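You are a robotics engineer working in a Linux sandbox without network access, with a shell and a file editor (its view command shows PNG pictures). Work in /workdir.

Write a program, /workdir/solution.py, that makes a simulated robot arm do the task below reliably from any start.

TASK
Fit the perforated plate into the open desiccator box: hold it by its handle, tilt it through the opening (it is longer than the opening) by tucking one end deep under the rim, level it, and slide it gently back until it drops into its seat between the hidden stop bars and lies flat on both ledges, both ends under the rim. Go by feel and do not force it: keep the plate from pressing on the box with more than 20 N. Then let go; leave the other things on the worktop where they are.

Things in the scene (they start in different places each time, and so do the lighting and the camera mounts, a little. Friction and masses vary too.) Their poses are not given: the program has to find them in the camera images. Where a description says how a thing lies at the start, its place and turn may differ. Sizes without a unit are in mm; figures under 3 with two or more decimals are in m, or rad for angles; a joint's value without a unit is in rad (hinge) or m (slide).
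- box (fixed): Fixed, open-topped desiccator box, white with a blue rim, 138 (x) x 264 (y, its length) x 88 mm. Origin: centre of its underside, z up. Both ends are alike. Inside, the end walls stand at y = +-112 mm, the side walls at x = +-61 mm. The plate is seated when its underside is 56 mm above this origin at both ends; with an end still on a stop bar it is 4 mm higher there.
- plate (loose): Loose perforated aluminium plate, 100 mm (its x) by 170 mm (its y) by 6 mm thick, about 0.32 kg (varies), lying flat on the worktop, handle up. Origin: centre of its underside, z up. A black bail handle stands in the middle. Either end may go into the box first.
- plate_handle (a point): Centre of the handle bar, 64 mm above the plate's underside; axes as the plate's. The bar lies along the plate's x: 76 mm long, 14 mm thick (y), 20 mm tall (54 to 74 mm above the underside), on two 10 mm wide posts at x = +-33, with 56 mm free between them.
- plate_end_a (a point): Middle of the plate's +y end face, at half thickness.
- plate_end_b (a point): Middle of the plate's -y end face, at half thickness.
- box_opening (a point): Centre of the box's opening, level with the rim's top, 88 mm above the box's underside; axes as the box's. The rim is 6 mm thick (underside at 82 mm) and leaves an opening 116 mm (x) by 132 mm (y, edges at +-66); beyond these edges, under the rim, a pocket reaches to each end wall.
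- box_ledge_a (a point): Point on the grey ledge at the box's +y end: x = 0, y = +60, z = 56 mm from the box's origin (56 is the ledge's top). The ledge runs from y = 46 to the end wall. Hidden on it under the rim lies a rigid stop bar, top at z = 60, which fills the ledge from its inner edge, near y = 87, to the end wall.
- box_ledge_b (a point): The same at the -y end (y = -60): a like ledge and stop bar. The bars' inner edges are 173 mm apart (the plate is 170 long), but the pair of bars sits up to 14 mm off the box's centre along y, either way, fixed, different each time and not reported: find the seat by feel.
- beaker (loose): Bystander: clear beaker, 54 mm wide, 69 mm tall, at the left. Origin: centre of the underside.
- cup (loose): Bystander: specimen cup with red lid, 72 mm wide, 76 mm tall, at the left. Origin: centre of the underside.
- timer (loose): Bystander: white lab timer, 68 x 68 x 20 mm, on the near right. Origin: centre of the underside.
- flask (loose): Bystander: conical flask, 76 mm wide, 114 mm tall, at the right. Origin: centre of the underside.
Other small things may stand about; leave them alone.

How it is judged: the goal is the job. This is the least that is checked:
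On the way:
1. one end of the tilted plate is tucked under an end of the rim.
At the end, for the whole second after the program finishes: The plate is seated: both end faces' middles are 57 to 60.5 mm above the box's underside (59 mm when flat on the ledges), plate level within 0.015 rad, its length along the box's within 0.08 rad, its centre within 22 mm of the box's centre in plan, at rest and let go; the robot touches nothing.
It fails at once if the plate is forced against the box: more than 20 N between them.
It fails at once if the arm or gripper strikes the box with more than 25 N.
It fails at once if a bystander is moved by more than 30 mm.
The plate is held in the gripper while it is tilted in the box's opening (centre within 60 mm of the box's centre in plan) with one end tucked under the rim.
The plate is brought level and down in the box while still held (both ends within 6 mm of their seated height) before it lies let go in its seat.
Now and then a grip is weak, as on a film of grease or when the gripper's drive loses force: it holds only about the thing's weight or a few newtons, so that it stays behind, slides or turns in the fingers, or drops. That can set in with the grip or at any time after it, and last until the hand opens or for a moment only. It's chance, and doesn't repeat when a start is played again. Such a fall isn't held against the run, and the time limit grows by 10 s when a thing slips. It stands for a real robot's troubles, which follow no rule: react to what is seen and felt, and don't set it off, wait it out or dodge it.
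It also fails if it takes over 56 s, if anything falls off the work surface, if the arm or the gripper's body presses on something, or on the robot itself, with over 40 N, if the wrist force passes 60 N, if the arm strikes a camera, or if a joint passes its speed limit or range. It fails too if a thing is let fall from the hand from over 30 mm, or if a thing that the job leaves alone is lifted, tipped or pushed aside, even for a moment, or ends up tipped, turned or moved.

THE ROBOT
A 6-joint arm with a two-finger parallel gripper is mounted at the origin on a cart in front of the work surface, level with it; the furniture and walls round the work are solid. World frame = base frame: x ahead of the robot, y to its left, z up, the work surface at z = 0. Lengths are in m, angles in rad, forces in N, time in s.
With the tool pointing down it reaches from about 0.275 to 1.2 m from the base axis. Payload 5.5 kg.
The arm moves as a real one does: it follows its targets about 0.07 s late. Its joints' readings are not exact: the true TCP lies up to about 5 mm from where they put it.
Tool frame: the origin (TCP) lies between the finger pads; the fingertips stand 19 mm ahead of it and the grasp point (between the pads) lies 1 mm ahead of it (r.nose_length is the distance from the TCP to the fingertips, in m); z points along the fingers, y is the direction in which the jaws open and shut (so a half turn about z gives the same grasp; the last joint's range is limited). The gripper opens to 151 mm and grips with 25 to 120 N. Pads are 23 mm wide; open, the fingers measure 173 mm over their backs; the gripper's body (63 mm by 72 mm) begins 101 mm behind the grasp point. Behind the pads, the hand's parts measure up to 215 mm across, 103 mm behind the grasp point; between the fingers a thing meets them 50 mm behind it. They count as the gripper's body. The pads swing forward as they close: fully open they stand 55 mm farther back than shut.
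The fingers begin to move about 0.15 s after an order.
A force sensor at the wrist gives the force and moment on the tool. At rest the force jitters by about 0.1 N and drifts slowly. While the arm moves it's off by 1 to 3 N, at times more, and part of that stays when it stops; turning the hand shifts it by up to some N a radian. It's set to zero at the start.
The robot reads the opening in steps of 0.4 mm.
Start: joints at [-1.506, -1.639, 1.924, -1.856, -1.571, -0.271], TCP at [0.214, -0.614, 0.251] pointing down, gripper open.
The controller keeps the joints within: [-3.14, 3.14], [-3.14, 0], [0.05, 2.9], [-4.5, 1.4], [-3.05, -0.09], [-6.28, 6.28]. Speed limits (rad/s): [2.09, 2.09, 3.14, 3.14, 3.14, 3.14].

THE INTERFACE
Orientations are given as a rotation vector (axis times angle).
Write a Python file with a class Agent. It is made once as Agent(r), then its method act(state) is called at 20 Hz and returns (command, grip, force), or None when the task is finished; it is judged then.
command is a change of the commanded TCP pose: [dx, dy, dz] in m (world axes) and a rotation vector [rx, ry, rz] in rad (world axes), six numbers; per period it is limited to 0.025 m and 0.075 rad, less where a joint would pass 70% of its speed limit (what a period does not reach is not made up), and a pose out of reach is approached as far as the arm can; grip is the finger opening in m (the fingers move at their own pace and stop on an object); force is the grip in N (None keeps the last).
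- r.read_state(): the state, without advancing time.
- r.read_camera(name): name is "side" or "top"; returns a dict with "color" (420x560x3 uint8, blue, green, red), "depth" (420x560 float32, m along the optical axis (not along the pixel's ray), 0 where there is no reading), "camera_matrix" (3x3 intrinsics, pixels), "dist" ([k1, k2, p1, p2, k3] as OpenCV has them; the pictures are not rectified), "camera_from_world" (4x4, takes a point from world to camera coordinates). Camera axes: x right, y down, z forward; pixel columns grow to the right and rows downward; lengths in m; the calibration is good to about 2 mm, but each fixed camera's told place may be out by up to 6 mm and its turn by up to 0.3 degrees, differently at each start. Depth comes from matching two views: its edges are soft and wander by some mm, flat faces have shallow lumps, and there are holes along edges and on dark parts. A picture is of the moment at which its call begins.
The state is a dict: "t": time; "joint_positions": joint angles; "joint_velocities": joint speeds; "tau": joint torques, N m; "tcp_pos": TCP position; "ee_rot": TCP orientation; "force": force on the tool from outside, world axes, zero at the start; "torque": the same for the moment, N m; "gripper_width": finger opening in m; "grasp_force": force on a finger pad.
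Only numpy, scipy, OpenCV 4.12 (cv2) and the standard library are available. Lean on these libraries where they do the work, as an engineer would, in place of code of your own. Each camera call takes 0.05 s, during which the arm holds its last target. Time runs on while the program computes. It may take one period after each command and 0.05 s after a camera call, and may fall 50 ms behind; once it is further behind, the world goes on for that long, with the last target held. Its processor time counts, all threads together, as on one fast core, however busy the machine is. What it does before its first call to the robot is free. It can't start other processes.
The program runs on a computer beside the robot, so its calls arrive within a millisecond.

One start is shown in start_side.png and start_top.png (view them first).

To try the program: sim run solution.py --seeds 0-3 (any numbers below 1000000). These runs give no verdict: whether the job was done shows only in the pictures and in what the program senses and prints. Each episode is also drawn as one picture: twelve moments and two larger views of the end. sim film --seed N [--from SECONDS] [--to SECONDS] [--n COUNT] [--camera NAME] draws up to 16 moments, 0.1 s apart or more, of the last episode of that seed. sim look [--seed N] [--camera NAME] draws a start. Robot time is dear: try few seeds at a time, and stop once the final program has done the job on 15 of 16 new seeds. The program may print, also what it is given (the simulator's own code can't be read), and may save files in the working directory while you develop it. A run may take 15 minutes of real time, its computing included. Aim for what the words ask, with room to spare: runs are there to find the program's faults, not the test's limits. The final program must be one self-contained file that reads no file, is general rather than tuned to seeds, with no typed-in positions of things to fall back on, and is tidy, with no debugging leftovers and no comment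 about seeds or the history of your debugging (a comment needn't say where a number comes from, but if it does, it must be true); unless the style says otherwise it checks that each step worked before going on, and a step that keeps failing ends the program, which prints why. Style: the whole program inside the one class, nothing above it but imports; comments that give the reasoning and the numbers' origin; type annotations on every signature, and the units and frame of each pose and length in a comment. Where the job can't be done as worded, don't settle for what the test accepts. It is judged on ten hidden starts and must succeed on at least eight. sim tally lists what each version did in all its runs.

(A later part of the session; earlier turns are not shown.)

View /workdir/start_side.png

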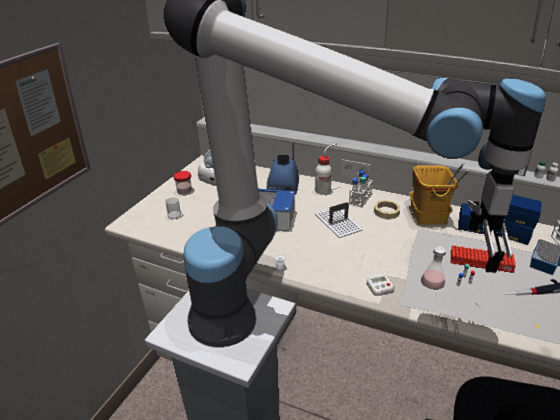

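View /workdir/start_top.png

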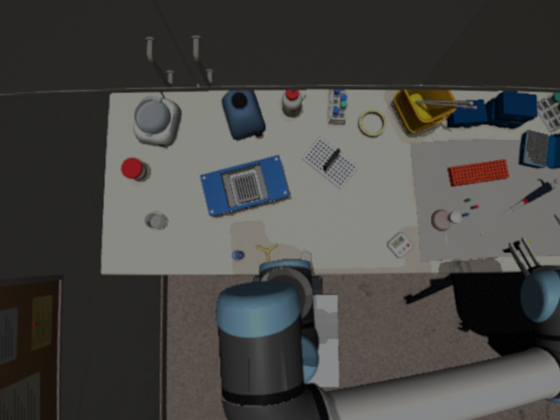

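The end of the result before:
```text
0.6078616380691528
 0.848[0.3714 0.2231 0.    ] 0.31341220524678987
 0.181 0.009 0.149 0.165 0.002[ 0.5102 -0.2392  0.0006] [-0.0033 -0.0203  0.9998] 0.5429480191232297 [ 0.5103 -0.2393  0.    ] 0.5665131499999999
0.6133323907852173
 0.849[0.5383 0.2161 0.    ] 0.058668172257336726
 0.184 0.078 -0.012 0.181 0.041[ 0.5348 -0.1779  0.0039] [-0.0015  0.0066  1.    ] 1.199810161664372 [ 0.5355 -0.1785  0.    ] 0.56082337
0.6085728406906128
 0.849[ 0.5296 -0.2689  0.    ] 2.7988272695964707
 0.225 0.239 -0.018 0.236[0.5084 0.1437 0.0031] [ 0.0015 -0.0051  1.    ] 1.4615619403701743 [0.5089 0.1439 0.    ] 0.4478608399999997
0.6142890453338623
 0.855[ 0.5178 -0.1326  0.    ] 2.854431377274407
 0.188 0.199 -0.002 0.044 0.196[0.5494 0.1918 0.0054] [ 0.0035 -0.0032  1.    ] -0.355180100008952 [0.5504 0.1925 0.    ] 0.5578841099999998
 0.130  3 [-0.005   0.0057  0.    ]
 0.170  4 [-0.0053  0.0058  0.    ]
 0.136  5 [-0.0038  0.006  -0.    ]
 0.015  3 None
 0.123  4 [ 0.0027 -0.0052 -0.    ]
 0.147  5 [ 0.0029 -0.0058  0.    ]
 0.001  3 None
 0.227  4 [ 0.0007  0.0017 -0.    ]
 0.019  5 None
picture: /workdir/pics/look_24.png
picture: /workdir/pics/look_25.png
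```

```bash
cd /workdir; python3 - <<'E'
import cv2,glob,numpy as np
im=[cv2.imread(f) for f in sorted(glob.glob('pics/look*'))][:24];print(im[0].shape,len(im))
im=[cv2.resize(i,(560,420))[70:290,90:490] for i in im]
cv2.imwrite('a.png',np.vstack([np.hstack(im[i:i+4]) for i in range(0,24,4)]))
E
cat > wrap.txt <<'E'

import pickle
_A=Agent
class Agent(_A):
    def __init__(s,r):
        s.log=[];s.shots=[];s.last='';s.line=[];s.pk=0;s.t0=0;s.inj=None;s.done=False
        super().__init__(r)
    def _shoot(s,n):
        o=super()._shoot(n);s.shots.append((n,{k:v for k,v in o.items() if k!='cloud'},s._tcp()));return o
    def _probe(s,*a):
        o=yield from super()._probe(*a);s.line.append('[%s give %s]'%(None if o is None else np.round(o[:2]*1e3,1),np.round(s.give[::2]*1e3,1)));return o
    def _find_held_plate(s,sh,e):
        o=super()._find_held_plate(sh,e);print('box',s.box[:2,3].round(3),round(s._yaw(s.box),2),'held',None if o is None else np.round((o-e[:3,3])*1e3,1),round(s.sc,3));return o
    def _match(s,*a):
        o=super()._match(*a);s.sc=o[0];return o
    def _find_plate(s,sh):
        o=super()._find_plate(sh);print('plate',o[:3,3].round(4),o[:2,2].round(3),round(s._yaw(o),2));return o
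    def act(s,st):
        o=super().act(st)
        g=s.script;n=[]
        while g is not None:n.append(g.gi_code.co_name);g=g.gi_yieldfrom
        n=[k for k in n if k not in('_run','_fit')] or ['end']
        s.log.append(('/'.join(n),st,s.target,s.station.copy(),s.give.copy(),s.tare.copy(),s.box.copy()))
        s.pk=max(s.pk,np.linalg.norm(st['force']-s.tare))
        if n[0]!=s.last:
            s.line.append('pk%.1f | %s@%.1f'%(s.pk,n[0],st['t']));s.last=n[0];s.pk=0;s.t0=st['t']
            if n[0] in('_tuck','_stand_aside','end'):print(' '.join(s.line));s.line=[]
        if s.holding and st['grasp_force']<50 and not getattr(s,'w',0): s.w=1;print('WEAK',st['t'],st['grasp_force'],n)
        if INJ and s.inj is None and n[0]==INJ[0] and st['t']-s.t0>INJ[1]:s.inj=st['t'];print('INJECT',st['t'],s.station)
        if o and s.inj and st['t']<s.inj+INJ[2]:o=(o[0],INJ[3],o[2])
        if o is None:
            k=int(abs(s.shots[1][1]['camera_from_world'][0,3])*1e7);print('id',k)
            pickle.dump((s.log,s.shots),open('data/run_%d.pkl'%k,'wb'))
        return o
E
cat > go.sh <<'E'
(cat solution.py; echo "INJ=${2:-None}"; cat wrap.txt) > dbg.py; sim run dbg.py --seeds $1
E
cat > l.py <<'E'
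import pickle,sys,numpy as np
np.set_printoptions(precision=1,suppress=True,linewidth=200,floatmode='fixed')
log,_=pickle.load(open('data/run_%s.pkl'%sys.argv[1],'rb'))
for n,s,T,stn,g,tare,B in log[::int(sys.argv[4]) if len(sys.argv)>4 else 1]:
    if float(sys.argv[2])<s['t']<float(sys.argv[3]):print('%.2f'%s['t'],n[:14],stn*1e3,g[::2]*1e3,(s['force']-tare)@B[:3,:3],'z%.1f w%.1f %.0f'%(s['tcp_pos'][2]*1e3,s['gripper_width']*1e3,s['grasp_force']))
E
sh go.sh 0-2
```

View /workdir/a.png

```text
(420, 560, 3) 24
seed 0: ran (32.5 s, 0.45 s of it while the program computed)
  peaks (forces smoothed over 0.04 s; joint_speed as a share of its limit): {'wrist_N': 6.77, 'joint_speed': 0.56}
  printed:
    plate [0.5083 0.1436 0.0035] [ 0.004 -0.005] 1.46
    box [ 0.53  -0.269] 2.8 held [0. 0. 0.] 0.202
    pk0.0 | _grasp@0.0 pk13.7 | _carry@5.7 pk6.2 | _register@9.0 [[85.  88.1] give [0. 0.]] pk4.2 | _enter@13.8 pk1.7 | _tuck@16.6
    The plate is seated: both stop bars were felt.
    [[112.3  64.5] give [0. 0.]] pk3.2 | _seat@22.1 [[109.3  61.8] give [0. 0.]] [[72.1 61.8] give [0.  0.3]] [[74.8 55. ] give [0.  1.2]] pk9.2 | _let_go@29.9 pk5.3 | end@31.2
    id 308718
seed 1: ran (31.34 s, 0.54 s of it while the program computed)
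  peaks (forces smoothed over 0.04 s; joint_speed as a share of its limit): {'wrist_N': 7.78, 'joint_speed': 0.55}
  printed:
    plate [ 5.104e-01 -2.394e-01 -2.000e-04] [-0.003 -0.018] 0.54
    box [0.371 0.223] 0.31 held [-3.9  6.1 -0. ] 0.123
    pk0.0 | _grasp@0.0 pk3.9 | _carry@4.5 pk5.5 | _register@8.0 [[85.  87.3] give [0. 0.]] pk8.4 | _enter@12.6 pk2.0 | _tuck@15.4
    The plate is seated: both stop bars were felt.
    [[111.5  64.5] give [0. 0.]] pk3.6 | _seat@20.8 [[108.5  62. ] give [0. 0.]] [[70.1 62. ] give [0.  0.5]] [[72.8 55.2] give [0.  1.2]] pk8.5 | _let_go@28.8 pk4.6 | end@30.0
    id 227982
seed 2: ran (31.35 s, 0.4 s of it while the program computed)
  peaks (forces smoothed over 0.04 s; joint_speed as a share of its limit): {'wrist_N': 7.84, 'joint_speed': 0.45}
  printed:
    plate [0.5494 0.1918 0.0055] [ 0.001 -0.001] -0.36
    box [ 0.518 -0.133] 2.85 held [0.7 1.8 0. ] 0.226
    pk0.0 | _grasp@0.0 pk11.7 | _carry@5.8 pk5.1 | _register@8.9 [[85.  87.2] give [0. 0.]] pk9.3 | _enter@13.5 pk1.5 | _tuck@16.4
    The plate is seated: both stop bars were felt.
    [[111.4  64.5] give [0. 0.]] pk2.9 | _seat@21.8 [[108.4  62. ] give [0. 0.]] [[79.1 62. ] give [0.  0.5]] [[81.8 55.2] give [0.  1.2]] pk9.4 | _let_go@28.8 pk4.6 | end@30.1
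    id 332692
seed 0 drawn, picture: /workdir/pics/film_11_0.png
seed 1 drawn, picture: /workdir/pics/film_11_1.png
seed 2 drawn, picture: /workdir/pics/film_11_2.png
3 run
```

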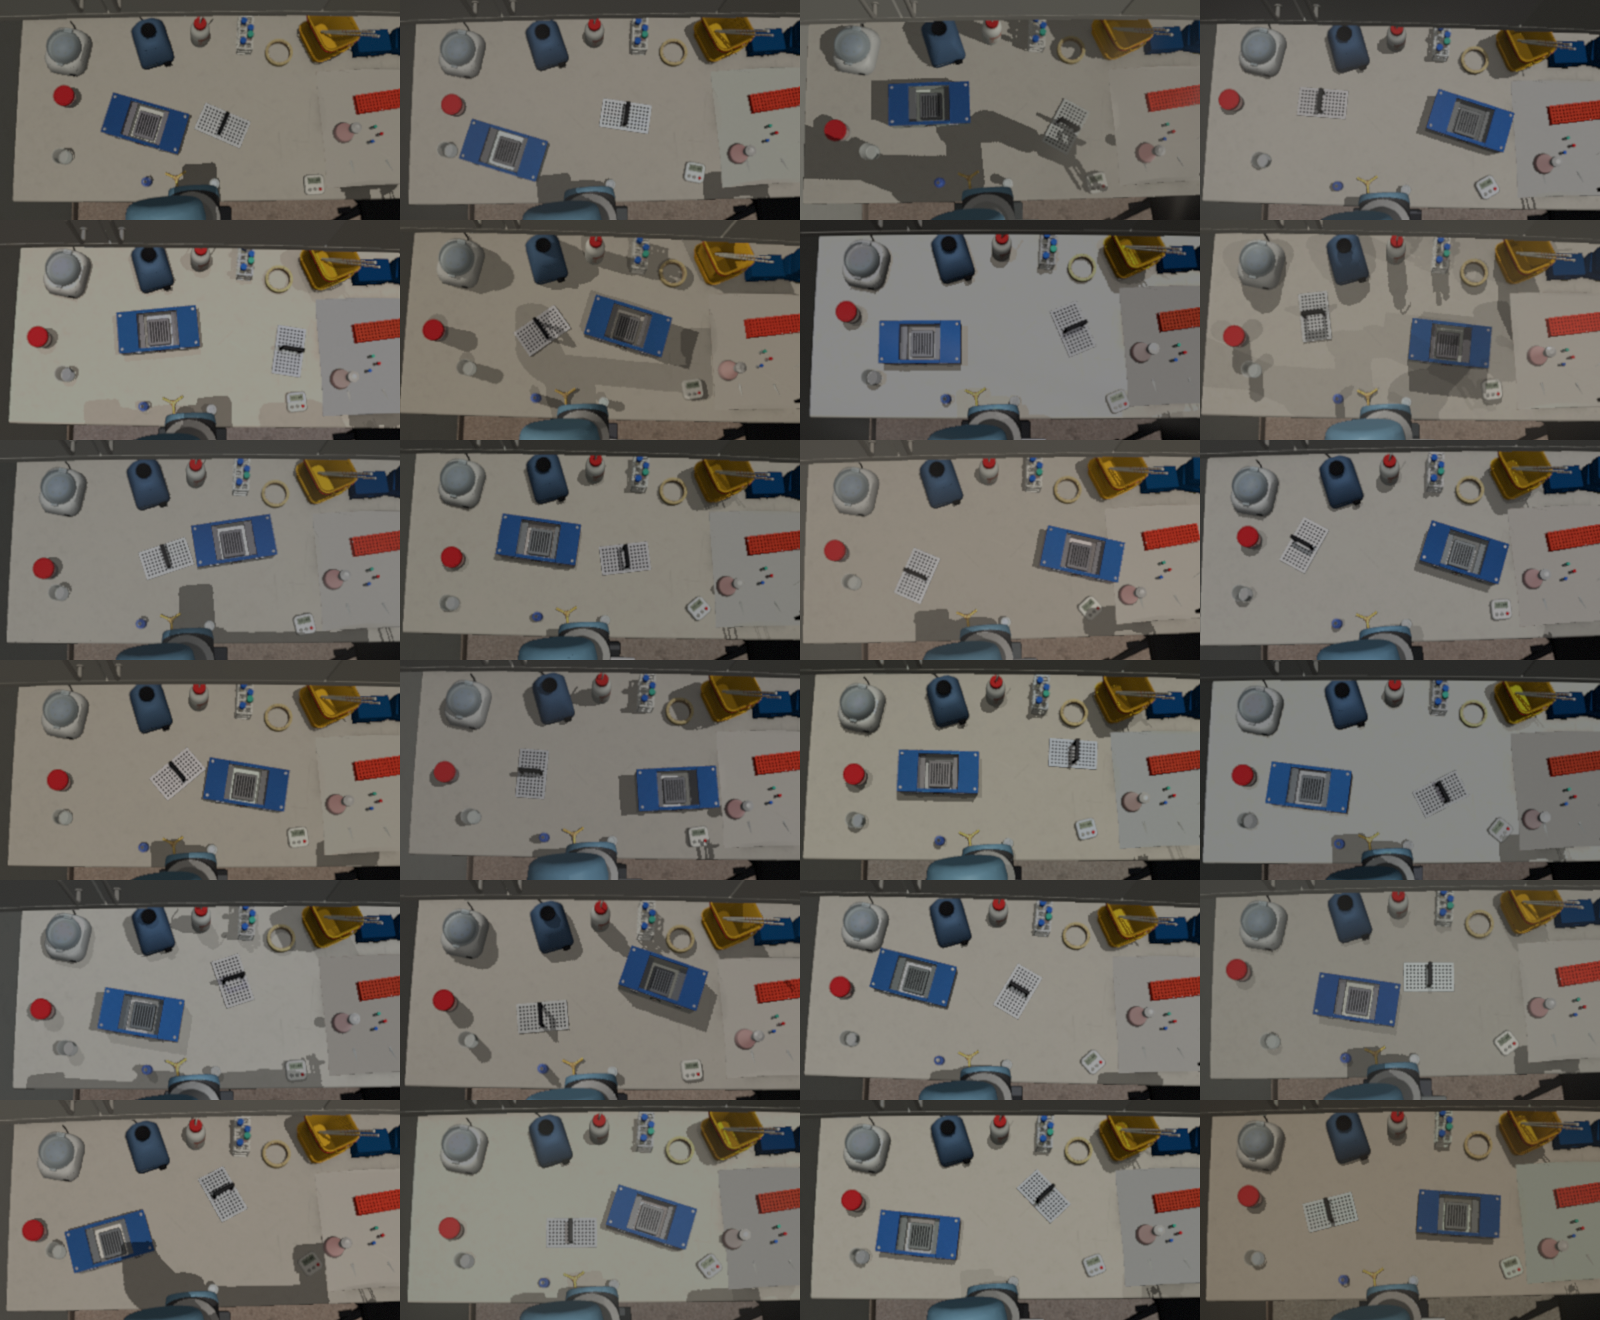

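```bash
cd /workdir; python3 l.py 332692 19.5 31 2; sh go.sh 27-29;  sh go.sh 24
```

View /workdir/pics/film_11_2.png

```text
19.60 _tuck/_probe/_ [107.8  64.5 175.0] [0.0 0.0] [-0.0  0.1 -0.1] z138.7 w10.9 80
19.70 _tuck/_probe/_ [108.8  64.5 175.0] [0.0 0.0] [-0.1  0.2 -0.2] z138.7 w10.9 80
19.80 _tuck/_probe/_ [109.8  64.5 175.0] [0.0 0.0] [-0.1  0.1  0.1] z138.7 w10.9 80
19.90 _tuck/_probe/_ [110.8  64.5 175.0] [0.0 0.0] [ 0.1  0.0 -0.2] z138.7 w10.9 80
20.00 _tuck/_probe/_ [111.7  64.5 175.0] [0.0 0.0] [-0.3  0.1 -0.2] z138.7 w10.9 80
20.10 _tuck/_probe/_ [111.4  64.5 175.0] [0.0 0.0] [-0.0 -2.8  0.3] z138.6 w10.9 80
20.20 _tuck/_probe/_ [111.4  64.5 175.0] [0.0 0.0] [-0.3 -1.7 -0.4] z138.6 w10.9 80
20.30 _tuck/_follow [111.1  64.5 175.0] [0.0 0.0] [-0.1 -0.9 -0.4] z138.6 w10.9 80
20.40 _tuck/_follow [109.8  64.5 175.0] [0.0 0.0] [-0.2 -0.3 -0.3] z138.6 w10.9 80
20.50 _tuck/_follow [108.4  64.6 169.7] [0.0 0.0] [-0.1  0.2 -0.2] z138.7 w10.9 80
20.60 _tuck/_follow [108.4  64.9 155.3] [0.0 0.0] [-0.2  0.2 -0.1] z138.4 w10.9 80
20.70 _tuck/_follow [108.4  65.2 140.8] [0.0 0.0] [-0.3 -0.3 -0.2] z137.7 w10.9 80
20.80 _tuck/_follow [108.4  65.5 126.4] [0.0 0.0] [-0.2  0.2  0.1] z136.9 w10.9 80
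20.90 _tuck/_follow [108.4  65.8 111.9] [0.0 0.0] [-0.0  0.7  0.2] z136.1 w10.9 80
21.00 _tuck/_follow [108.4  66.1  97.5] [0.0 0.0] [-0.2  0.0  0.1] z135.2 w10.9 80
21.10 _tuck/_follow [108.4  66.3  83.1] [0.0 0.0] [-0.3 -0.3 -0.0] z134.4 w10.9 80
21.20 _tuck/_follow [108.4  66.6  68.6] [0.0 0.0] [ 0.2  0.3 -0.0] z133.5 w10.9 80
21.30 _tuck/_follow [108.4  66.9  54.2] [0.0 0.0] [ 0.2 -0.2 -0.2] z132.7 w10.9 80
21.40 _tuck/_follow [108.4  67.2  39.7] [0.0 0.0] [-0.2  0.2 -0.4] z131.8 w10.9 80
21.50 _tuck/_follow [108.4  67.5  25.3] [0.0 0.0] [-0.5  0.0 -0.1] z130.9 w10.9 80
21.60 _tuck/_follow [108.4  67.8  10.8] [0.0 0.0] [0.1 0.4 0.1] z130.0 w10.9 80
21.70 _tuck/_follow [108.4  68.0   1.8] [0.0 0.0] [-0.2  0.1  0.4] z129.1 w10.9 80
21.80 _seat/_follow [108.4  67.7   0.0] [0.0 0.0] [-0.2 -0.0 -0.3] z128.4 w10.9 80
21.90 _seat/_follow [108.4  66.9  -2.5] [0.0 0.0] [-0.3  0.3  0.2] z128.0 w10.9 80
22.00 _seat/_follow [108.4  67.8 -19.2] [0.0 0.0] [-0.6  1.3 -0.1] z127.1 w10.9 80
22.10 _seat/_follow [108.4  68.5 -33.7] [0.0 0.0] [-0.3  0.4  0.1] z126.4 w10.9 80
22.20 _seat/_follow [108.4  68.8 -40.0] [0.0 0.0] [ 0.1 -0.3  0.2] z125.9 w10.9 80
22.30 _seat/_settle/ [108.4  68.8 -40.0] [0.0 0.0] [-0.3 -0.5  0.0] z125.6 w10.9 80
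22.40 _seat/_settle/ [108.4  68.8 -40.0] [0.0 0.0] [-0.1  0.2 -0.0] z125.6 w10.9 80
22.50 _seat/_settle/ [108.4  68.8 -40.0] [0.0 0.0] [-0.0  0.3 -0.0] z125.6 w10.9 80
22.60 _seat/_probe/_ [108.4  68.7 -40.0] [0.0 0.0] [ 0.0 -0.1 -0.0] z125.6 w10.9 80
22.70 _seat/_probe/_ [108.4  68.0 -40.0] [0.0 0.0] [-0.1 -0.0  0.4] z125.5 w10.9 80
22.80 _seat/_probe/_ [108.4  67.0 -40.0] [0.0 0.0] [0.1 0.2 0.3] z124.9 w10.9 80
22.90 _seat/_probe/_ [108.4  66.0 -40.0] [0.0 0.0] [ 0.1 -0.0  0.2] z124.0 w10.9 80
23.00 _seat/_probe/_ [108.4  65.0 -40.0] [0.0 0.0] [0.2 0.1 0.3] z123.0 w10.9 80
23.10 _seat/_probe/_ [108.4  64.0 -40.0] [0.0 0.0] [ 0.0 -0.2  0.2] z122.0 w10.9 80
23.20 _seat/_probe/_ [108.4  63.0 -40.0] [0.0 0.0] [-0.0 -0.3  0.4] z121.0 w10.9 80
23.30 _seat/_probe/_ [108.4  62.0 -40.0] [0.0 0.0] [ 0.0 -0.2  0.3] z120.0 w10.9 80
23.40 _seat/_probe/_ [108.4  62.0 -40.0] [0.0 0.0] [0.5 0.2 3.3] z119.1 w10.9 81
23.50 _seat/_probe/_ [108.4  62.0 -40.0] [0.0 0.0] [0.3 0.2 3.1] z119.0 w10.9 81
23.60 _seat/_probe/_ [108.3  62.0 -40.0] [0.0 0.1] [0.2 0.3 2.7] z119.0 w10.9 81
23.70 _seat/_probe/_ [107.6  62.0 -40.0] [0.0 0.2] [0.1 0.7 3.0] z119.1 w10.9 81
23.80 _seat/_probe/_ [106.6  62.0 -40.0] [0.0 0.3] [-0.1  0.5  2.4] z119.2 w10.9 81
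23.90 _seat/_probe/_ [105.6  62.0 -40.0] [0.0 0.4] [0.2 0.4 2.0] z119.2 w10.9 81
24.00 _seat/_probe/_ [104.6  62.0 -40.0] [0.0 0.4] [0.0 0.3 1.5] z119.3 w10.9 81
24.10 _seat/_probe/_ [103.6  62.0 -40.0] [0.0 0.4] [-0.1  0.3  1.4] z119.3 w10.9 81
24.20 _seat/_probe/_ [102.6  62.0 -40.0] [0.0 0.4] [-0.0  0.4  1.8] z119.3 w10.9 81
24.30 _seat/_probe/_ [101.7  62.0 -40.0] [0.0 0.4] [-0.0  0.2  1.4] z119.3 w10.9 81
24.40 _seat/_probe/_ [100.7  62.0 -40.0] [0.0 0.4] [-0.1  0.5  1.3] z119.3 w10.9 81
24.50 _seat/_probe/_ [ 99.7  62.0 -40.0] [0.0 0.4] [-0.2  0.5  1.4] z119.3 w10.9 81
24.60 _seat/_probe/_ [ 98.7  62.0 -40.0] [0.0 0.4] [-0.1  0.3  1.5] z119.3 w10.9 81
24.70 _seat/_probe/_ [ 97.7  62.0 -40.0] [0.0 0.4] [-0.3  0.4  1.2] z119.3 w10.9 81
24.80 _seat/_probe/_ [ 96.7  62.0 -40.0] [0.0 0.4] [-0.0  0.2  1.2] z119.3 w10.9 81
24.90 _seat/_probe/_ [ 95.7  62.0 -40.0] [0.0 0.4] [-0.0  0.2  1.4] z119.3 w10.9 81
25.00 _seat/_probe/_ [ 94.7  62.0 -40.0] [0.0 0.4] [ 0.0 -0.1  1.4] z119.3 w10.9 81
25.10 _seat/_probe/_ [ 93.7  62.0 -40.0] [0.0 0.4] [-0.2  0.3  1.4] z119.3 w10.9 81
25.20 _seat/_probe/_ [ 92.7  62.0 -40.0] [0.0 0.4] [-0.1  0.2  1.1] z119.3 w10.9 81
25.30 _seat/_probe/_ [ 91.7  62.0 -40.0] [0.0 0.4] [0.0 0.2 0.9] z119.3 w10.9 81
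25.40 _seat/_probe/_ [ 90.7  62.0 -40.0] [0.0 0.4] [0.0 0.1 1.3] z119.3 w10.9 81
25.50 _seat/_probe/_ [ 89.7  62.0 -40.0] [0.0 0.4] [0.4 0.4 1.5] z119.3 w10.9 81
25.60 _seat/_probe/_ [ 88.7  62.0 -40.0] [0.0 0.4] [0.0 0.6 1.6] z119.3 w10.9 81
25.70 _seat/_probe/_ [ 87.7  62.0 -40.0] [0.0 0.4] [0.3 0.3 1.5] z119.3 w10.9 81
25.80 _seat/_probe/_ [ 86.7  62.0 -40.0] [0.0 0.4] [0.0 0.3 1.5] z119.3 w10.9 81
25.90 _seat/_probe/_ [ 85.7  62.0 -40.0] [0.0 0.4] [-0.2  0.5  1.3] z119.3 w10.9 81
26.00 _seat/_probe/_ [ 84.7  62.0 -40.0] [0.0 0.4] [-0.2  0.2  1.4] z119.3 w10.9 81
26.10 _seat/_probe/_ [ 83.7  62.0 -40.0] [0.0 0.4] [-0.1  0.4  1.6] z119.3 w10.9 81
26.20 _seat/_probe/_ [ 82.7  62.0 -40.0] [0.0 0.4] [-0.1  0.4  1.3] z119.3 w10.9 81
26.30 _seat/_probe/_ [ 81.7  62.0 -40.0] [0.0 0.4] [0.1 0.4 1.3] z119.3 w10.9 81
26.40 _seat/_probe/_ [ 80.7  62.0 -40.0] [0.0 0.4] [0.2 0.4 1.2] z119.3 w10.9 81
26.50 _seat/_probe/_ [ 79.7  62.0 -40.0] [0.0 0.4] [0.1 0.3 1.1] z119.3 w10.9 81
26.60 _seat/_probe/_ [ 78.7  62.0 -40.0] [0.0 0.4] [0.0 0.5 1.2] z119.3 w10.9 81
26.70 _seat/_probe/_ [ 79.1  62.0 -40.0] [0.0 0.5] [-0.2  4.8  3.3] z119.5 w10.9 81
26.80 _seat/_probe/_ [ 79.1  62.0 -40.0] [0.0 0.5] [0.2 2.8 2.2] z119.6 w10.9 81
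26.90 _seat/_follow [ 79.2  62.0 -40.0] [0.0 0.5] [-0.1  2.5  2.3] z119.5 w10.9 81
27.00 _seat/_follow [ 79.8  62.0 -40.0] [0.0 0.5] [-0.1  1.5  1.3] z119.5 w10.9 81
27.10 _seat/_follow [ 80.6  61.7 -38.8] [0.0 0.5] [ 0.0 -0.4  0.9] z119.4 w10.9 80
27.20 _seat/_follow [ 80.6  60.8 -33.0] [0.0 0.5] [ 0.1 -0.0  0.7] z119.3 w10.9 80
27.30 _seat/_follow [ 80.6  59.8 -27.3] [0.0 0.5] [-0.0 -0.2  1.0] z118.9 w10.9 80
27.40 _seat/_follow [ 80.6  58.8 -21.5] [0.0 0.5] [ 0.3 -0.1  1.0] z118.4 w10.9 80
27.50 _seat/_follow [ 80.6  57.8 -15.8] [0.0 0.5] [-0.1 -0.0  0.8] z117.9 w10.9 80
27.60 _seat/_follow [ 80.6  56.9 -10.1] [0.0 0.5] [0.1 0.3 0.8] z117.4 w10.9 80
27.70 _seat/_follow [80.6 55.9 -4.3] [0.0 0.5] [0.0 0.2 0.9] z116.9 w10.9 80
27.80 _seat/_follow [80.6 55.3 -0.7] [0.0 0.8] [ 0.8 -1.0  6.0] z116.6 w10.9 81
27.90 _seat/_probe/_ [80.7 55.2  0.0] [0.0 1.1] [-0.3 -0.5  3.1] z116.6 w10.9 81
28.00 _seat/_probe/_ [81.2 55.2  0.0] [0.0 1.1] [-0.3 -0.7  1.7] z116.7 w10.9 81
28.10 _seat/_probe/_ [82.1 55.2  0.0] [0.0 1.2] [-0.0 -0.7  2.1] z116.7 w10.9 81
28.20 _seat/_probe/_ [81.8 55.2  0.0] [0.0 1.2] [ 1.9 -6.4  6.6] z116.8 w10.9 81
28.30 _seat/_probe/_ [81.8 55.2  0.0] [0.0 1.2] [ 0.5 -2.2  2.7] z116.8 w10.9 81
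28.40 _seat/_follow [81.7 55.2  0.0] [0.0 1.2] [ 0.4 -2.0  2.4] z116.8 w10.9 81
28.50 _seat/_follow [81.1 55.2  0.0] [0.0 1.3] [-0.3 -0.4  1.5] z116.8 w10.9 80
28.60 _seat/_follow [80.5 55.2  0.0] [0.0 1.3] [-0.1  0.1  1.1] z116.8 w10.9 80
28.70 _seat/_wait [80.4 55.2  0.0] [0.0 1.3] [-0.2  0.3  1.3] z116.8 w10.9 80
28.80 _let_go/_wait [80.4 55.2  0.0] [0.0 1.3] [-0.3  0.2  1.2] z116.8 w10.9 80
28.90 _let_go/_wait [80.4 55.2  0.0] [0.0 1.3] [-0.1  0.2  1.3] z116.8 w10.9 80
29.00 _let_go/_wait [80.4 55.2  0.0] [0.0 1.3] [-0.3  0.0  3.4] z116.8 w17.6 0
29.10 _let_go/_wait [80.4 55.2  0.0] [0.0 1.3] [-0.3 -0.1  3.5] z117.0 w33.5 0
29.20 _let_go/_wait [80.4 55.2  0.0] [0.0 1.3] [-0.1 -0.1  3.7] z117.0 w49.5 0
29.30 _let_go/_wait [80.4 55.2  0.0] [0.0 1.3] [-0.2  0.1  3.4] z117.0 w53.8 0
29.40 _let_go/_move [80.4 55.2  0.0] [0.0 1.3] [-0.1 -0.2  3.4] z117.0 w53.8 0
29.50 _let_go/_move [80.4 55.2  0.0] [0.0 1.3] [-0.4 -0.3  2.4] z117.8 w53.8 0
29.60 _let_go/_move [80.4 55.2  0.0] [0.0 1.3] [-0.1  0.2  2.4] z123.0 w53.8 0
29.70 _let_go/_move [80.4 55.2  0.0] [0.0 1.3] [ 0.1 -0.5  2.9] z132.4 w53.8 0
29.80 _let_go/_move [80.4 55.2  0.0] [0.0 1.3] [0.1 0.2 3.1] z143.7 w53.8 0
29.90 _let_go/_move [80.4 55.2  0.0] [0.0 1.3] [0.5 0.3 3.4] z154.7 w53.8 0
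30.00 _let_go/_move [80.4 55.2  0.0] [0.0 1.3] [0.1 0.3 4.3] z163.1 w53.8 0
seed 27: ran (38.78 s, 0.83 s of it while the program computed)
  peaks (forces smoothed over 0.04 s; joint_speed as a share of its limit): {'wrist_N': 7.3, 'joint_speed': 0.34}
  printed:
    plate [ 0.493  -0.1247  0.0022] [-0.003 -0.009] 0.14
    WEAK 4.7833 7.78999462723732 ['_carry', '_move']
    Attempt 1 failed at 5.2 s: the plate slipped out of the fingers.
    pk0.0 | _grasp@0.0 pk2.8 | _carry@4.8 pk2.0 | _let_go@5.2 pk5.1 | _stand_aside@6.5
    plate [ 0.493  -0.1262  0.0034] [ 0.004 -0.009] 0.14
    box [0.537 0.168] 3.02 held [ 0.5 -3.1  0. ] 0.133
    pk2.9 | _grasp@8.8 pk3.2 | _carry@12.6 pk4.7 | _register@15.2 [[85.  87.7] give [0. 0.]] pk5.7 | _enter@20.0 pk1.4 | _tuck@22.9
    The plate is seated: both stop bars were felt.
    [[111.4  64.5] give [0. 0.]] pk4.3 | _seat@28.3 [[108.4  62.5] give [0. 0.]] [[70.6 62.5] give [0.  0.5]] [[74.2 55.7] give [0.  0.6]] pk7.6 | _let_go@36.2 pk3.9 | end@37.5
    id 109326
seed 28: ran (33.2 s, 0.55 s of it while the program computed)
  peaks (forces smoothed over 0.04 s; joint_speed as a share of its limit): {'wrist_N': 7.83, 'joint_speed': 0.48}
  printed:
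    plate [ 0.5499  0.2914 -0.0006] [-0.011  0.003] 1.06
    box [ 0.499 -0.239] 2.82 held [-4.8  8.2  0. ] 0.222
    pk0.0 | _grasp@0.0 pk5.0 | _carry@6.4 pk5.3 | _register@10.3 [[85.  87.3] give [0. 0.]] pk10.6 | _enter@14.8 pk1.6 | _tuck@17.7
    The plate is seated: both stop bars were felt.
    [[112.3  64.5] give [0. 0.]] pk3.0 | _seat@23.2 [[109.3  62.4] give [0. 0.]] [[76.2 62.4] give [0.  0.5]] [[79.5 55.7] give [0.  0.6]] pk7.5 | _let_go@30.6 pk4.1 | end@31.9
    id 136458
seed 29: ran (37.56 s, 0.96 s of it while the program computed)
  peaks (forces smoothed over 0.04 s; joint_speed as a share of its limit): {'wrist_N': 8.39, 'joint_speed': 0.47}
  printed:
    plate [ 0.5298  0.0627 -0.0026] [ 0.016 -0.003] 0.71
    WEAK 5.55 24.42990928888321 ['_carry', '_move']
    Attempt 1 failed at 6.0 s: the plate slipped out of the fingers.
    pk0.0 | _grasp@0.0 pk11.1 | _carry@5.5 pk3.4 | _let_go@6.0 pk5.6 | _stand_aside@7.2
    plate [ 0.5322  0.0599 -0.0038] [ 0.003 -0.01 ] 0.72
    box [ 0.482 -0.162] 2.98 held [-0.6  1.9 -0. ] 0.201
    pk2.5 | _grasp@9.6 pk9.8 | _carry@13.4 pk5.4 | _register@16.1 [[85.  87.6] give [0. 0.]] pk7.5 | _enter@20.6 pk1.6 | _tuck@23.5
    The plate is seated: both stop bars were felt.
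    [[112.7  64.5] give [0. 0.]] pk3.9 | _seat@29.1 [[109.7  62. ] give [0. 0.]] [[91.9 62. ] give [0.  0.7]] [[95.1 55.2] give [0. 1.]] pk8.1 | _let_go@35.0 pk4.4 | end@36.3
    id 204687
seed 27 drawn, picture: /workdir/pics/film_14_27.png
seed 28 drawn, picture: /workdir/pics/film_14_28.png
seed 29 drawn, picture: /workdir/pics/film_14_29.png
3 run
seed 24: ran (29.2 s, 0.4 s of it while the program computed)
  peaks (forces smoothed over 0.04 s; joint_speed as a share of its limit): {'wrist_N': 7.72, 'joint_speed': 0.31}
  printed:
    plate [ 0.5152 -0.2472 -0.0031] [-0.008 -0.008] -1.18
    box [0.458 0.259] 0.01 held [5.2 6.1 0. ] 0.115
    pk0.0 | _grasp@0.0 pk4.3 | _carry@4.5 pk5.3 | _register@8.1 [[85.  87.3] give [0. 0.]] pk10.2 | _enter@12.7 pk1.7 | _tuck@15.6
    The plate is seated: both stop bars were felt.
    [[111.5  64.5] give [0. 0.]] pk3.3 | _seat@20.9 [[108.5  62.4] give [0. 0.]] [[92.5 62.4] give [0.  0.4]] [[95.6 55.6] give [0.  0.7]] pk7.5 | _let_go@26.6 pk5.3 | end@27.9
    id 364818
seed 24 drawn, picture: /workdir/pics/film_15_24.png
1 run
```

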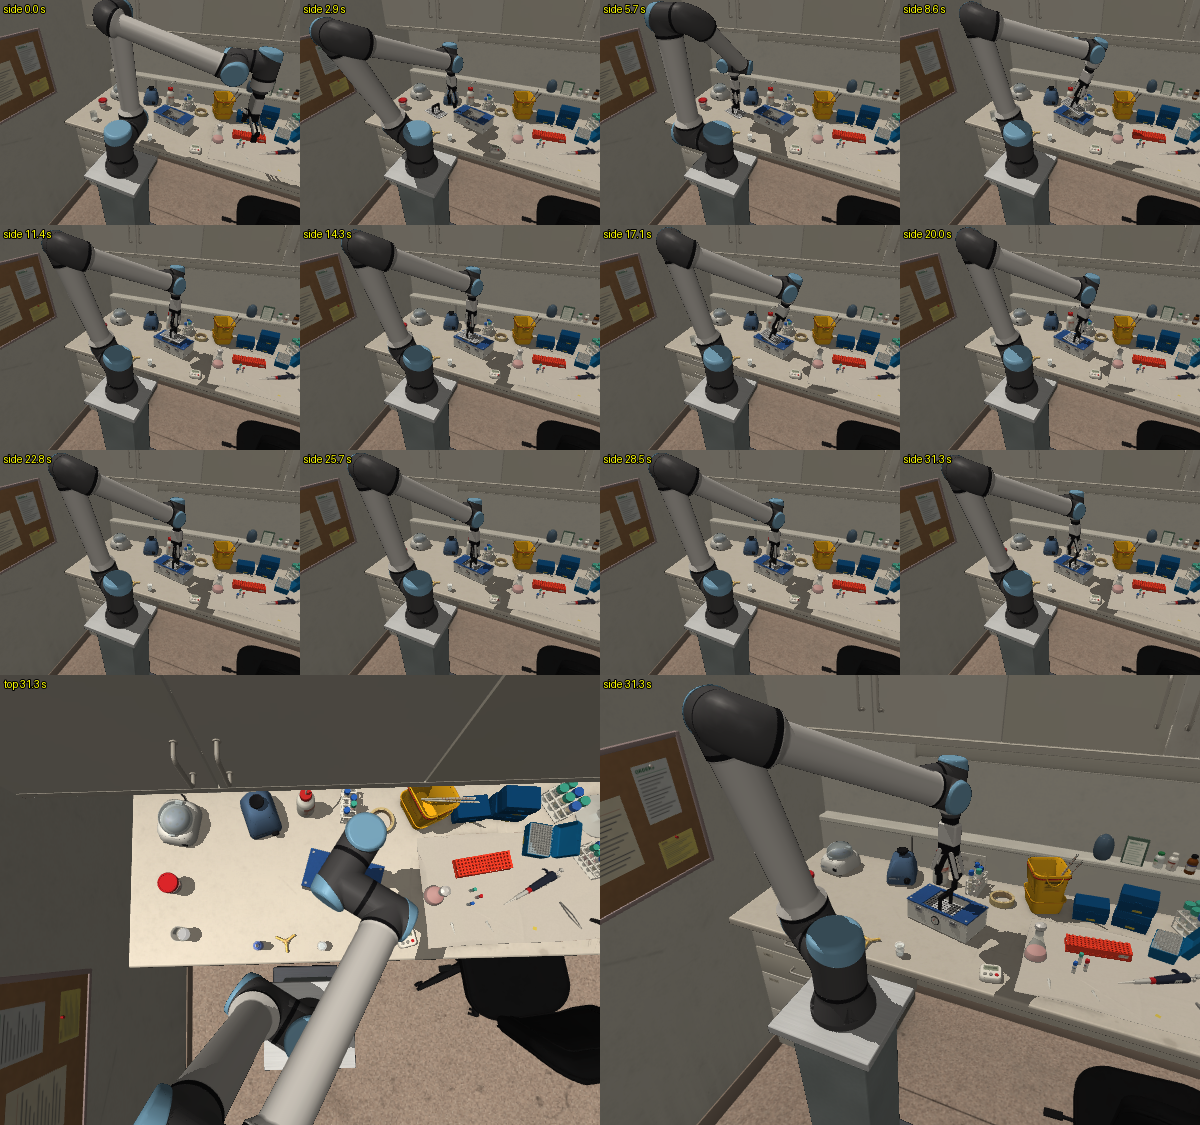

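```bash
cd /workdir; python3 l.py 109326 3.7 5.4; echo; python3 l.py 204687 4.5 6.1; echo; python3 l.py 308718 4.7 5.8; echo; python3 l.py 136458 14.2 15.1
```

```text
3.73 _grasp/_settle [0.0 0.0 0.0] [0.0 0.0] [ 0.7 -0.9  0.3] z60.0 w53.8 0
3.78 _grasp/_settle [0.0 0.0 0.0] [0.0 0.0] [ 0.8 -1.1  0.3] z60.0 w53.8 0
3.83 _grasp/_move [0.0 0.0 0.0] [0.0 0.0] [-0.2 -0.0 -0.1] z60.0 w53.8 0
3.88 _grasp [0.0 0.0 0.0] [0.0 0.0] [-0.2 -0.1 -0.2] z60.0 w53.8 0
3.93 _grasp [0.0 0.0 0.0] [0.0 0.0] [-0.0 -0.1 -0.1] z60.0 w53.8 0
3.98 _grasp [0.0 0.0 0.0] [0.0 0.0] [ 0.1  0.1 -0.0] z60.0 w53.8 0
4.03 _grasp [0.0 0.0 0.0] [0.0 0.0] [-0.0  0.1 -0.2] z60.0 w53.8 0
4.08 _grasp [0.0 0.0 0.0] [0.0 0.0] [ 0.3  0.1 -0.3] z60.0 w47.6 0
4.13 _grasp [0.0 0.0 0.0] [0.0 0.0] [ 0.1  0.2 -0.3] z60.0 w39.8 0
4.18 _grasp [0.0 0.0 0.0] [0.0 0.0] [ 0.0  0.1 -0.1] z60.0 w31.6 0
4.23 _grasp [0.0 0.0 0.0] [0.0 0.0] [-0.2  0.1 -0.2] z60.0 w23.8 0
4.28 _grasp [0.0 0.0 0.0] [0.0 0.0] [-0.7 -2.4  0.4] z60.0 w15.6 0
4.33 _grasp [0.0 0.0 0.0] [0.0 0.0] [-0.1  0.6  1.6] z60.2 w13.3 26
4.38 _grasp [0.0 0.0 0.0] [0.0 0.0] [-0.2  0.4  1.4] z60.2 w13.3 26
4.43 _grasp [0.0 0.0 0.0] [0.0 0.0] [-0.3  0.6  1.1] z60.2 w13.3 26
4.48 _grasp [0.0 0.0 0.0] [0.0 0.0] [-0.3  0.6  2.1] z60.2 w12.9 32
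4.53 _grasp [0.0 0.0 0.0] [0.0 0.0] [-0.1  0.6  1.8] z60.2 w12.9 32
4.58 _grasp [0.0 0.0 0.0] [0.0 0.0] [-0.2 -0.2 -0.1] z60.1 w13.6 10
4.63 _grasp [0.0 0.0 0.0] [0.0 0.0] [-0.6  0.4 -0.5] z60.1 w13.6 8
4.68 _grasp [0.0 0.0 0.0] [0.0 0.0] [-0.6  0.2 -0.3] z60.1 w13.6 8
4.73 _grasp [0.0 0.0 0.0] [0.0 0.0] [-0.6  0.4 -0.5] z60.1 w13.6 8
4.78 _carry/_move [0.0 0.0 0.0] [0.0 0.0] [-0.6  0.2 -0.1] z60.1 w13.6 8
4.83 _carry/_move [0.0 0.0 0.0] [0.0 0.0] [-0.0  0.1 -1.5] z60.2 w13.6 8
4.88 _carry/_move [0.0 0.0 0.0] [0.0 0.0] [-0.2  0.2 -1.7] z61.0 w13.6 8
4.93 _carry/_move [0.0 0.0 0.0] [0.0 0.0] [-0.3  0.4 -1.8] z63.3 w13.6 7
4.98 _carry/_move [0.0 0.0 0.0] [0.0 0.0] [-0.2  0.6 -2.0] z67.3 w13.6 6
5.03 _carry/_move [0.0 0.0 0.0] [0.0 0.0] [-0.8  0.7 -1.7] z72.8 w13.6 5
5.08 _carry/_move [0.0 0.0 0.0] [0.0 0.0] [-0.1  0.6 -1.5] z79.5 w13.6 5
5.13 _carry/_move [0.0 0.0 0.0] [0.0 0.0] [ 0.0  0.4 -1.8] z87.3 w13.3 7
5.18 _carry/_move [0.0 0.0 0.0] [0.0 0.0] [ 0.1  0.8 -0.0] z95.8 w12.1 0
5.23 _let_go/_wait [0.0 0.0 0.0] [0.0 0.0] [-0.5  0.3 -0.6] z104.9 w1.2 0
5.28 _let_go/_wait [0.0 0.0 0.0] [0.0 0.0] [-0.9 -0.6  5.0] z113.4 w0.0 0
5.33 _let_go/_wait [0.0 0.0 0.0] [0.0 0.0] [-0.7  0.2  1.9] z116.8 w0.0 0
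5.38 _let_go/_wait [0.0 0.0 0.0] [0.0 0.0] [-0.2  0.1  0.2] z117.0 w0.0 0

4.55 _grasp/_settle [0.0 0.0 0.0] [0.0 0.0] [-0.2  1.1  0.1] z60.0 w53.8 0
4.60 _grasp/_move [0.0 0.0 0.0] [0.0 0.0] [ 0.1  0.1 -0.0] z60.0 w53.8 0
4.65 _grasp [0.0 0.0 0.0] [0.0 0.0] [-0.2 -0.1  0.0] z60.0 w53.8 0
4.70 _grasp [0.0 0.0 0.0] [0.0 0.0] [-0.1  0.2  0.2] z60.0 w53.8 0
4.75 _grasp [0.0 0.0 0.0] [0.0 0.0] [-0.0 -0.0 -0.0] z60.0 w53.8 0
4.80 _grasp [0.0 0.0 0.0] [0.0 0.0] [-0.2 -0.1  0.1] z60.0 w53.8 0
4.85 _grasp [0.0 0.0 0.0] [0.0 0.0] [ 0.0 -0.0 -0.0] z60.0 w47.6 0
4.90 _grasp [0.0 0.0 0.0] [0.0 0.0] [-0.1 -0.1  0.3] z60.0 w39.8 0
4.95 _grasp [0.0 0.0 0.0] [0.0 0.0] [-0.2  0.1  0.1] z60.0 w31.6 0
5.00 _grasp [0.0 0.0 0.0] [0.0 0.0] [-6.8  8.1  3.6] z60.0 w23.8 2
5.05 _grasp [0.0 0.0 0.0] [0.0 0.0] [-0.9  0.2  0.8] z60.2 w15.6 0
5.10 _grasp [0.0 0.0 0.0] [0.0 0.0] [ 1.1 -1.0  3.9] z60.4 w13.3 27
5.15 _grasp [0.0 0.0 0.0] [0.0 0.0] [-0.2 -1.1  1.8] z60.3 w13.3 26
5.20 _grasp [0.0 0.0 0.0] [0.0 0.0] [-0.6 -0.4  0.3] z60.4 w13.3 26
5.25 _grasp [0.0 0.0 0.0] [0.0 0.0] [-0.9 -0.7  0.9] z60.4 w12.9 33
5.30 _grasp [0.0 0.0 0.0] [0.0 0.0] [-0.8 -0.6  0.8] z60.4 w12.9 33
5.35 _grasp [0.0 0.0 0.0] [0.0 0.0] [-0.7 -0.6  1.1] z60.4 w12.9 33
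5.40 _grasp [0.0 0.0 0.0] [0.0 0.0] [-0.6 -0.4  1.3] z60.4 w12.9 33
5.45 _grasp [0.0 0.0 0.0] [0.0 0.0] [-0.8 -0.5  1.1] z60.4 w12.9 33
5.50 _grasp [0.0 0.0 0.0] [0.0 0.0] [-0.7 -0.1  0.0] z60.4 w13.3 25
5.55 _carry/_move [0.0 0.0 0.0] [0.0 0.0] [-1.0 -0.2  0.1] z60.4 w13.3 24
5.60 _carry/_move [0.0 0.0 0.0] [0.0 0.0] [-0.5  0.2 -2.2] z60.4 w13.3 24
5.65 _carry/_move [0.0 0.0 0.0] [0.0 0.0] [-0.5  0.3 -3.3] z61.1 w13.3 23
5.70 _carry/_move [0.0 0.0 0.0] [0.0 0.0] [-0.4  0.3 -3.1] z63.3 w13.3 22
5.75 _carry/_move [0.0 0.0 0.0] [0.0 0.0] [-0.8  0.8 -2.5] z67.0 w13.3 19
5.80 _carry/_move [0.0 0.0 0.0] [0.0 0.0] [-0.9  0.3 -2.3] z72.2 w13.3 16
5.85 _carry/_move [0.0 0.0 0.0] [0.0 0.0] [-0.4  0.2 -1.6] z78.6 w13.3 14
5.90 _carry/_move [0.0 0.0 0.0] [0.0 0.0] [-0.1 -0.4 -2.5] z85.9 w12.1 22
5.95 _carry/_move [0.0 0.0 0.0] [0.0 0.0] [-0.2 -1.0 -2.0] z94.1 w11.3 24
6.00 _let_go/_wait [0.0 0.0 0.0] [0.0 0.0] [ 0.4  0.0 -0.6] z102.9 w1.2 0
6.05 _let_go/_wait [0.0 0.0 0.0] [0.0 0.0] [ 0.2 -0.8  5.6] z111.2 w0.0 0

4.75 _grasp/_move [0.0 0.0 0.0] [0.0 0.0] [-0.1  0.2  0.1] z60.0 w53.8 0
4.80 _grasp [0.0 0.0 0.0] [0.0 0.0] [-0.1 -0.1 -0.2] z60.0 w53.8 0
4.85 _grasp [0.0 0.0 0.0] [0.0 0.0] [-0.1  0.2 -0.2] z60.0 w53.8 0
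4.90 _grasp [0.0 0.0 0.0] [0.0 0.0] [-0.0 -0.1 -0.2] z60.0 w53.8 0
4.95 _grasp [0.0 0.0 0.0] [0.0 0.0] [-0.0 -0.1 -0.1] z60.0 w53.8 0
5.00 _grasp [0.0 0.0 0.0] [0.0 0.0] [ 0.1  0.0 -0.1] z60.0 w47.6 0
5.05 _grasp [0.0 0.0 0.0] [0.0 0.0] [ 0.2  0.1 -0.1] z60.0 w39.8 0
5.10 _grasp [0.0 0.0 0.0] [0.0 0.0] [-0.0  0.1 -0.3] z60.0 w31.6 0
5.15 _grasp [0.0 0.0 0.0] [0.0 0.0] [ 0.1  0.0 -0.2] z60.0 w23.8 0
5.20 _grasp [0.0 0.0 0.0] [0.0 0.0] [11.4  3.1  7.0] z60.0 w15.6 4
5.25 _grasp [0.0 0.0 0.0] [0.0 0.0] [-2.1  1.2 -3.2] z60.2 w13.3 25
5.30 _grasp [0.0 0.0 0.0] [0.0 0.0] [-0.5 -0.2 -2.1] z60.2 w13.3 25
5.35 _grasp [0.0 0.0 0.0] [0.0 0.0] [-0.8 -0.5 -1.0] z60.2 w13.3 25
5.40 _grasp [0.0 0.0 0.0] [0.0 0.0] [-0.1 -0.1  0.4] z60.2 w12.9 33
5.45 _grasp [0.0 0.0 0.0] [0.0 0.0] [0.1 0.1 1.4] z60.3 w12.5 41
5.50 _grasp [0.0 0.0 0.0] [0.0 0.0] [0.5 0.3 2.0] z60.3 w12.5 48
5.55 _grasp [0.0 0.0 0.0] [0.0 0.0] [0.3 0.3 3.1] z60.4 w12.1 56
5.60 _grasp [0.0 0.0 0.0] [0.0 0.0] [-0.0  0.4  2.2] z60.5 w11.7 64
5.65 _grasp [0.0 0.0 0.0] [0.0 0.0] [-0.6 -0.2  1.6] z60.5 w11.3 72
5.70 _carry/_move [0.0 0.0 0.0] [0.0 0.0] [-0.3 -0.2  2.3] z60.6 w10.9 80
5.75 _carry/_move [0.0 0.0 0.0] [0.0 0.0] [-1.0 -0.1 -3.0] z60.7 w10.9 80

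14.25 _register/_pro [85.0 90.2  0.0] [0.0 0.0] [-0.1 -0.6 -0.1] z152.3 w10.9 80
14.30 _register/_pro [85.0 89.8  0.0] [0.0 0.0] [-0.1 -0.2  0.1] z151.9 w10.9 80
14.35 _register/_pro [85.0 89.2  0.0] [0.0 0.0] [-0.2 -0.3 -0.1] z151.4 w10.9 80
14.40 _register/_pro [85.0 88.8  0.0] [0.0 0.0] [-0.2 -0.3  0.1] z150.9 w10.9 80
14.45 _register/_pro [85.0 88.2  0.0] [0.0 0.0] [-0.0 -0.1  0.1] z150.3 w10.9 80
14.50 _register/_pro [85.0 87.8  0.0] [0.0 0.0] [-0.1  0.2 -0.0] z149.8 w10.9 80
14.55 _register/_pro [85.0 87.2  0.0] [0.0 0.0] [-0.2 -0.1 -0.0] z149.3 w10.9 80
14.60 _register/_pro [85.0 86.8  0.0] [0.0 0.0] [0.6 0.7 0.2] z148.8 w10.9 80
14.65 _register/_pro [85.0 87.3  0.0] [0.0 0.0] [ 1.8 -0.7 10.4] z148.6 w10.9 82
14.70 _register/_pro [85.0 87.3  0.0] [0.0 0.0] [ 1.3 -0.6  9.2] z148.6 w10.9 82
14.75 _register/_pro [85.0 87.3  0.0] [0.0 0.0] [-0.2  0.1  2.9] z148.7 w10.9 81
14.80 _register/_pro [85.0 87.3  0.0] [0.0 0.0] [-0.5  0.2  3.0] z148.7 w10.9 81
14.85 _enter/_move [85.0 94.0  0.0] [0.0 0.0] [-0.3  0.3  3.2] z148.7 w10.9 81
14.90 _enter/_move [85.0 94.0  0.0] [0.0 0.0] [-0.2  0.1  0.4] z148.7 w10.9 80
14.95 _enter/_move [85.0 94.0  0.0] [0.0 0.0] [ 0.4  0.0 -1.2] z149.3 w10.9 80
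15.00 _enter/_move [85.0 94.0  0.0] [0.0 0.0] [ 0.2  0.1 -0.8] z150.8 w10.9 80
15.05 _enter/_move [55.0 94.0  0.0] [0.0 0.0] [-0.4  0.1  0.6] z152.7 w10.9 80
```

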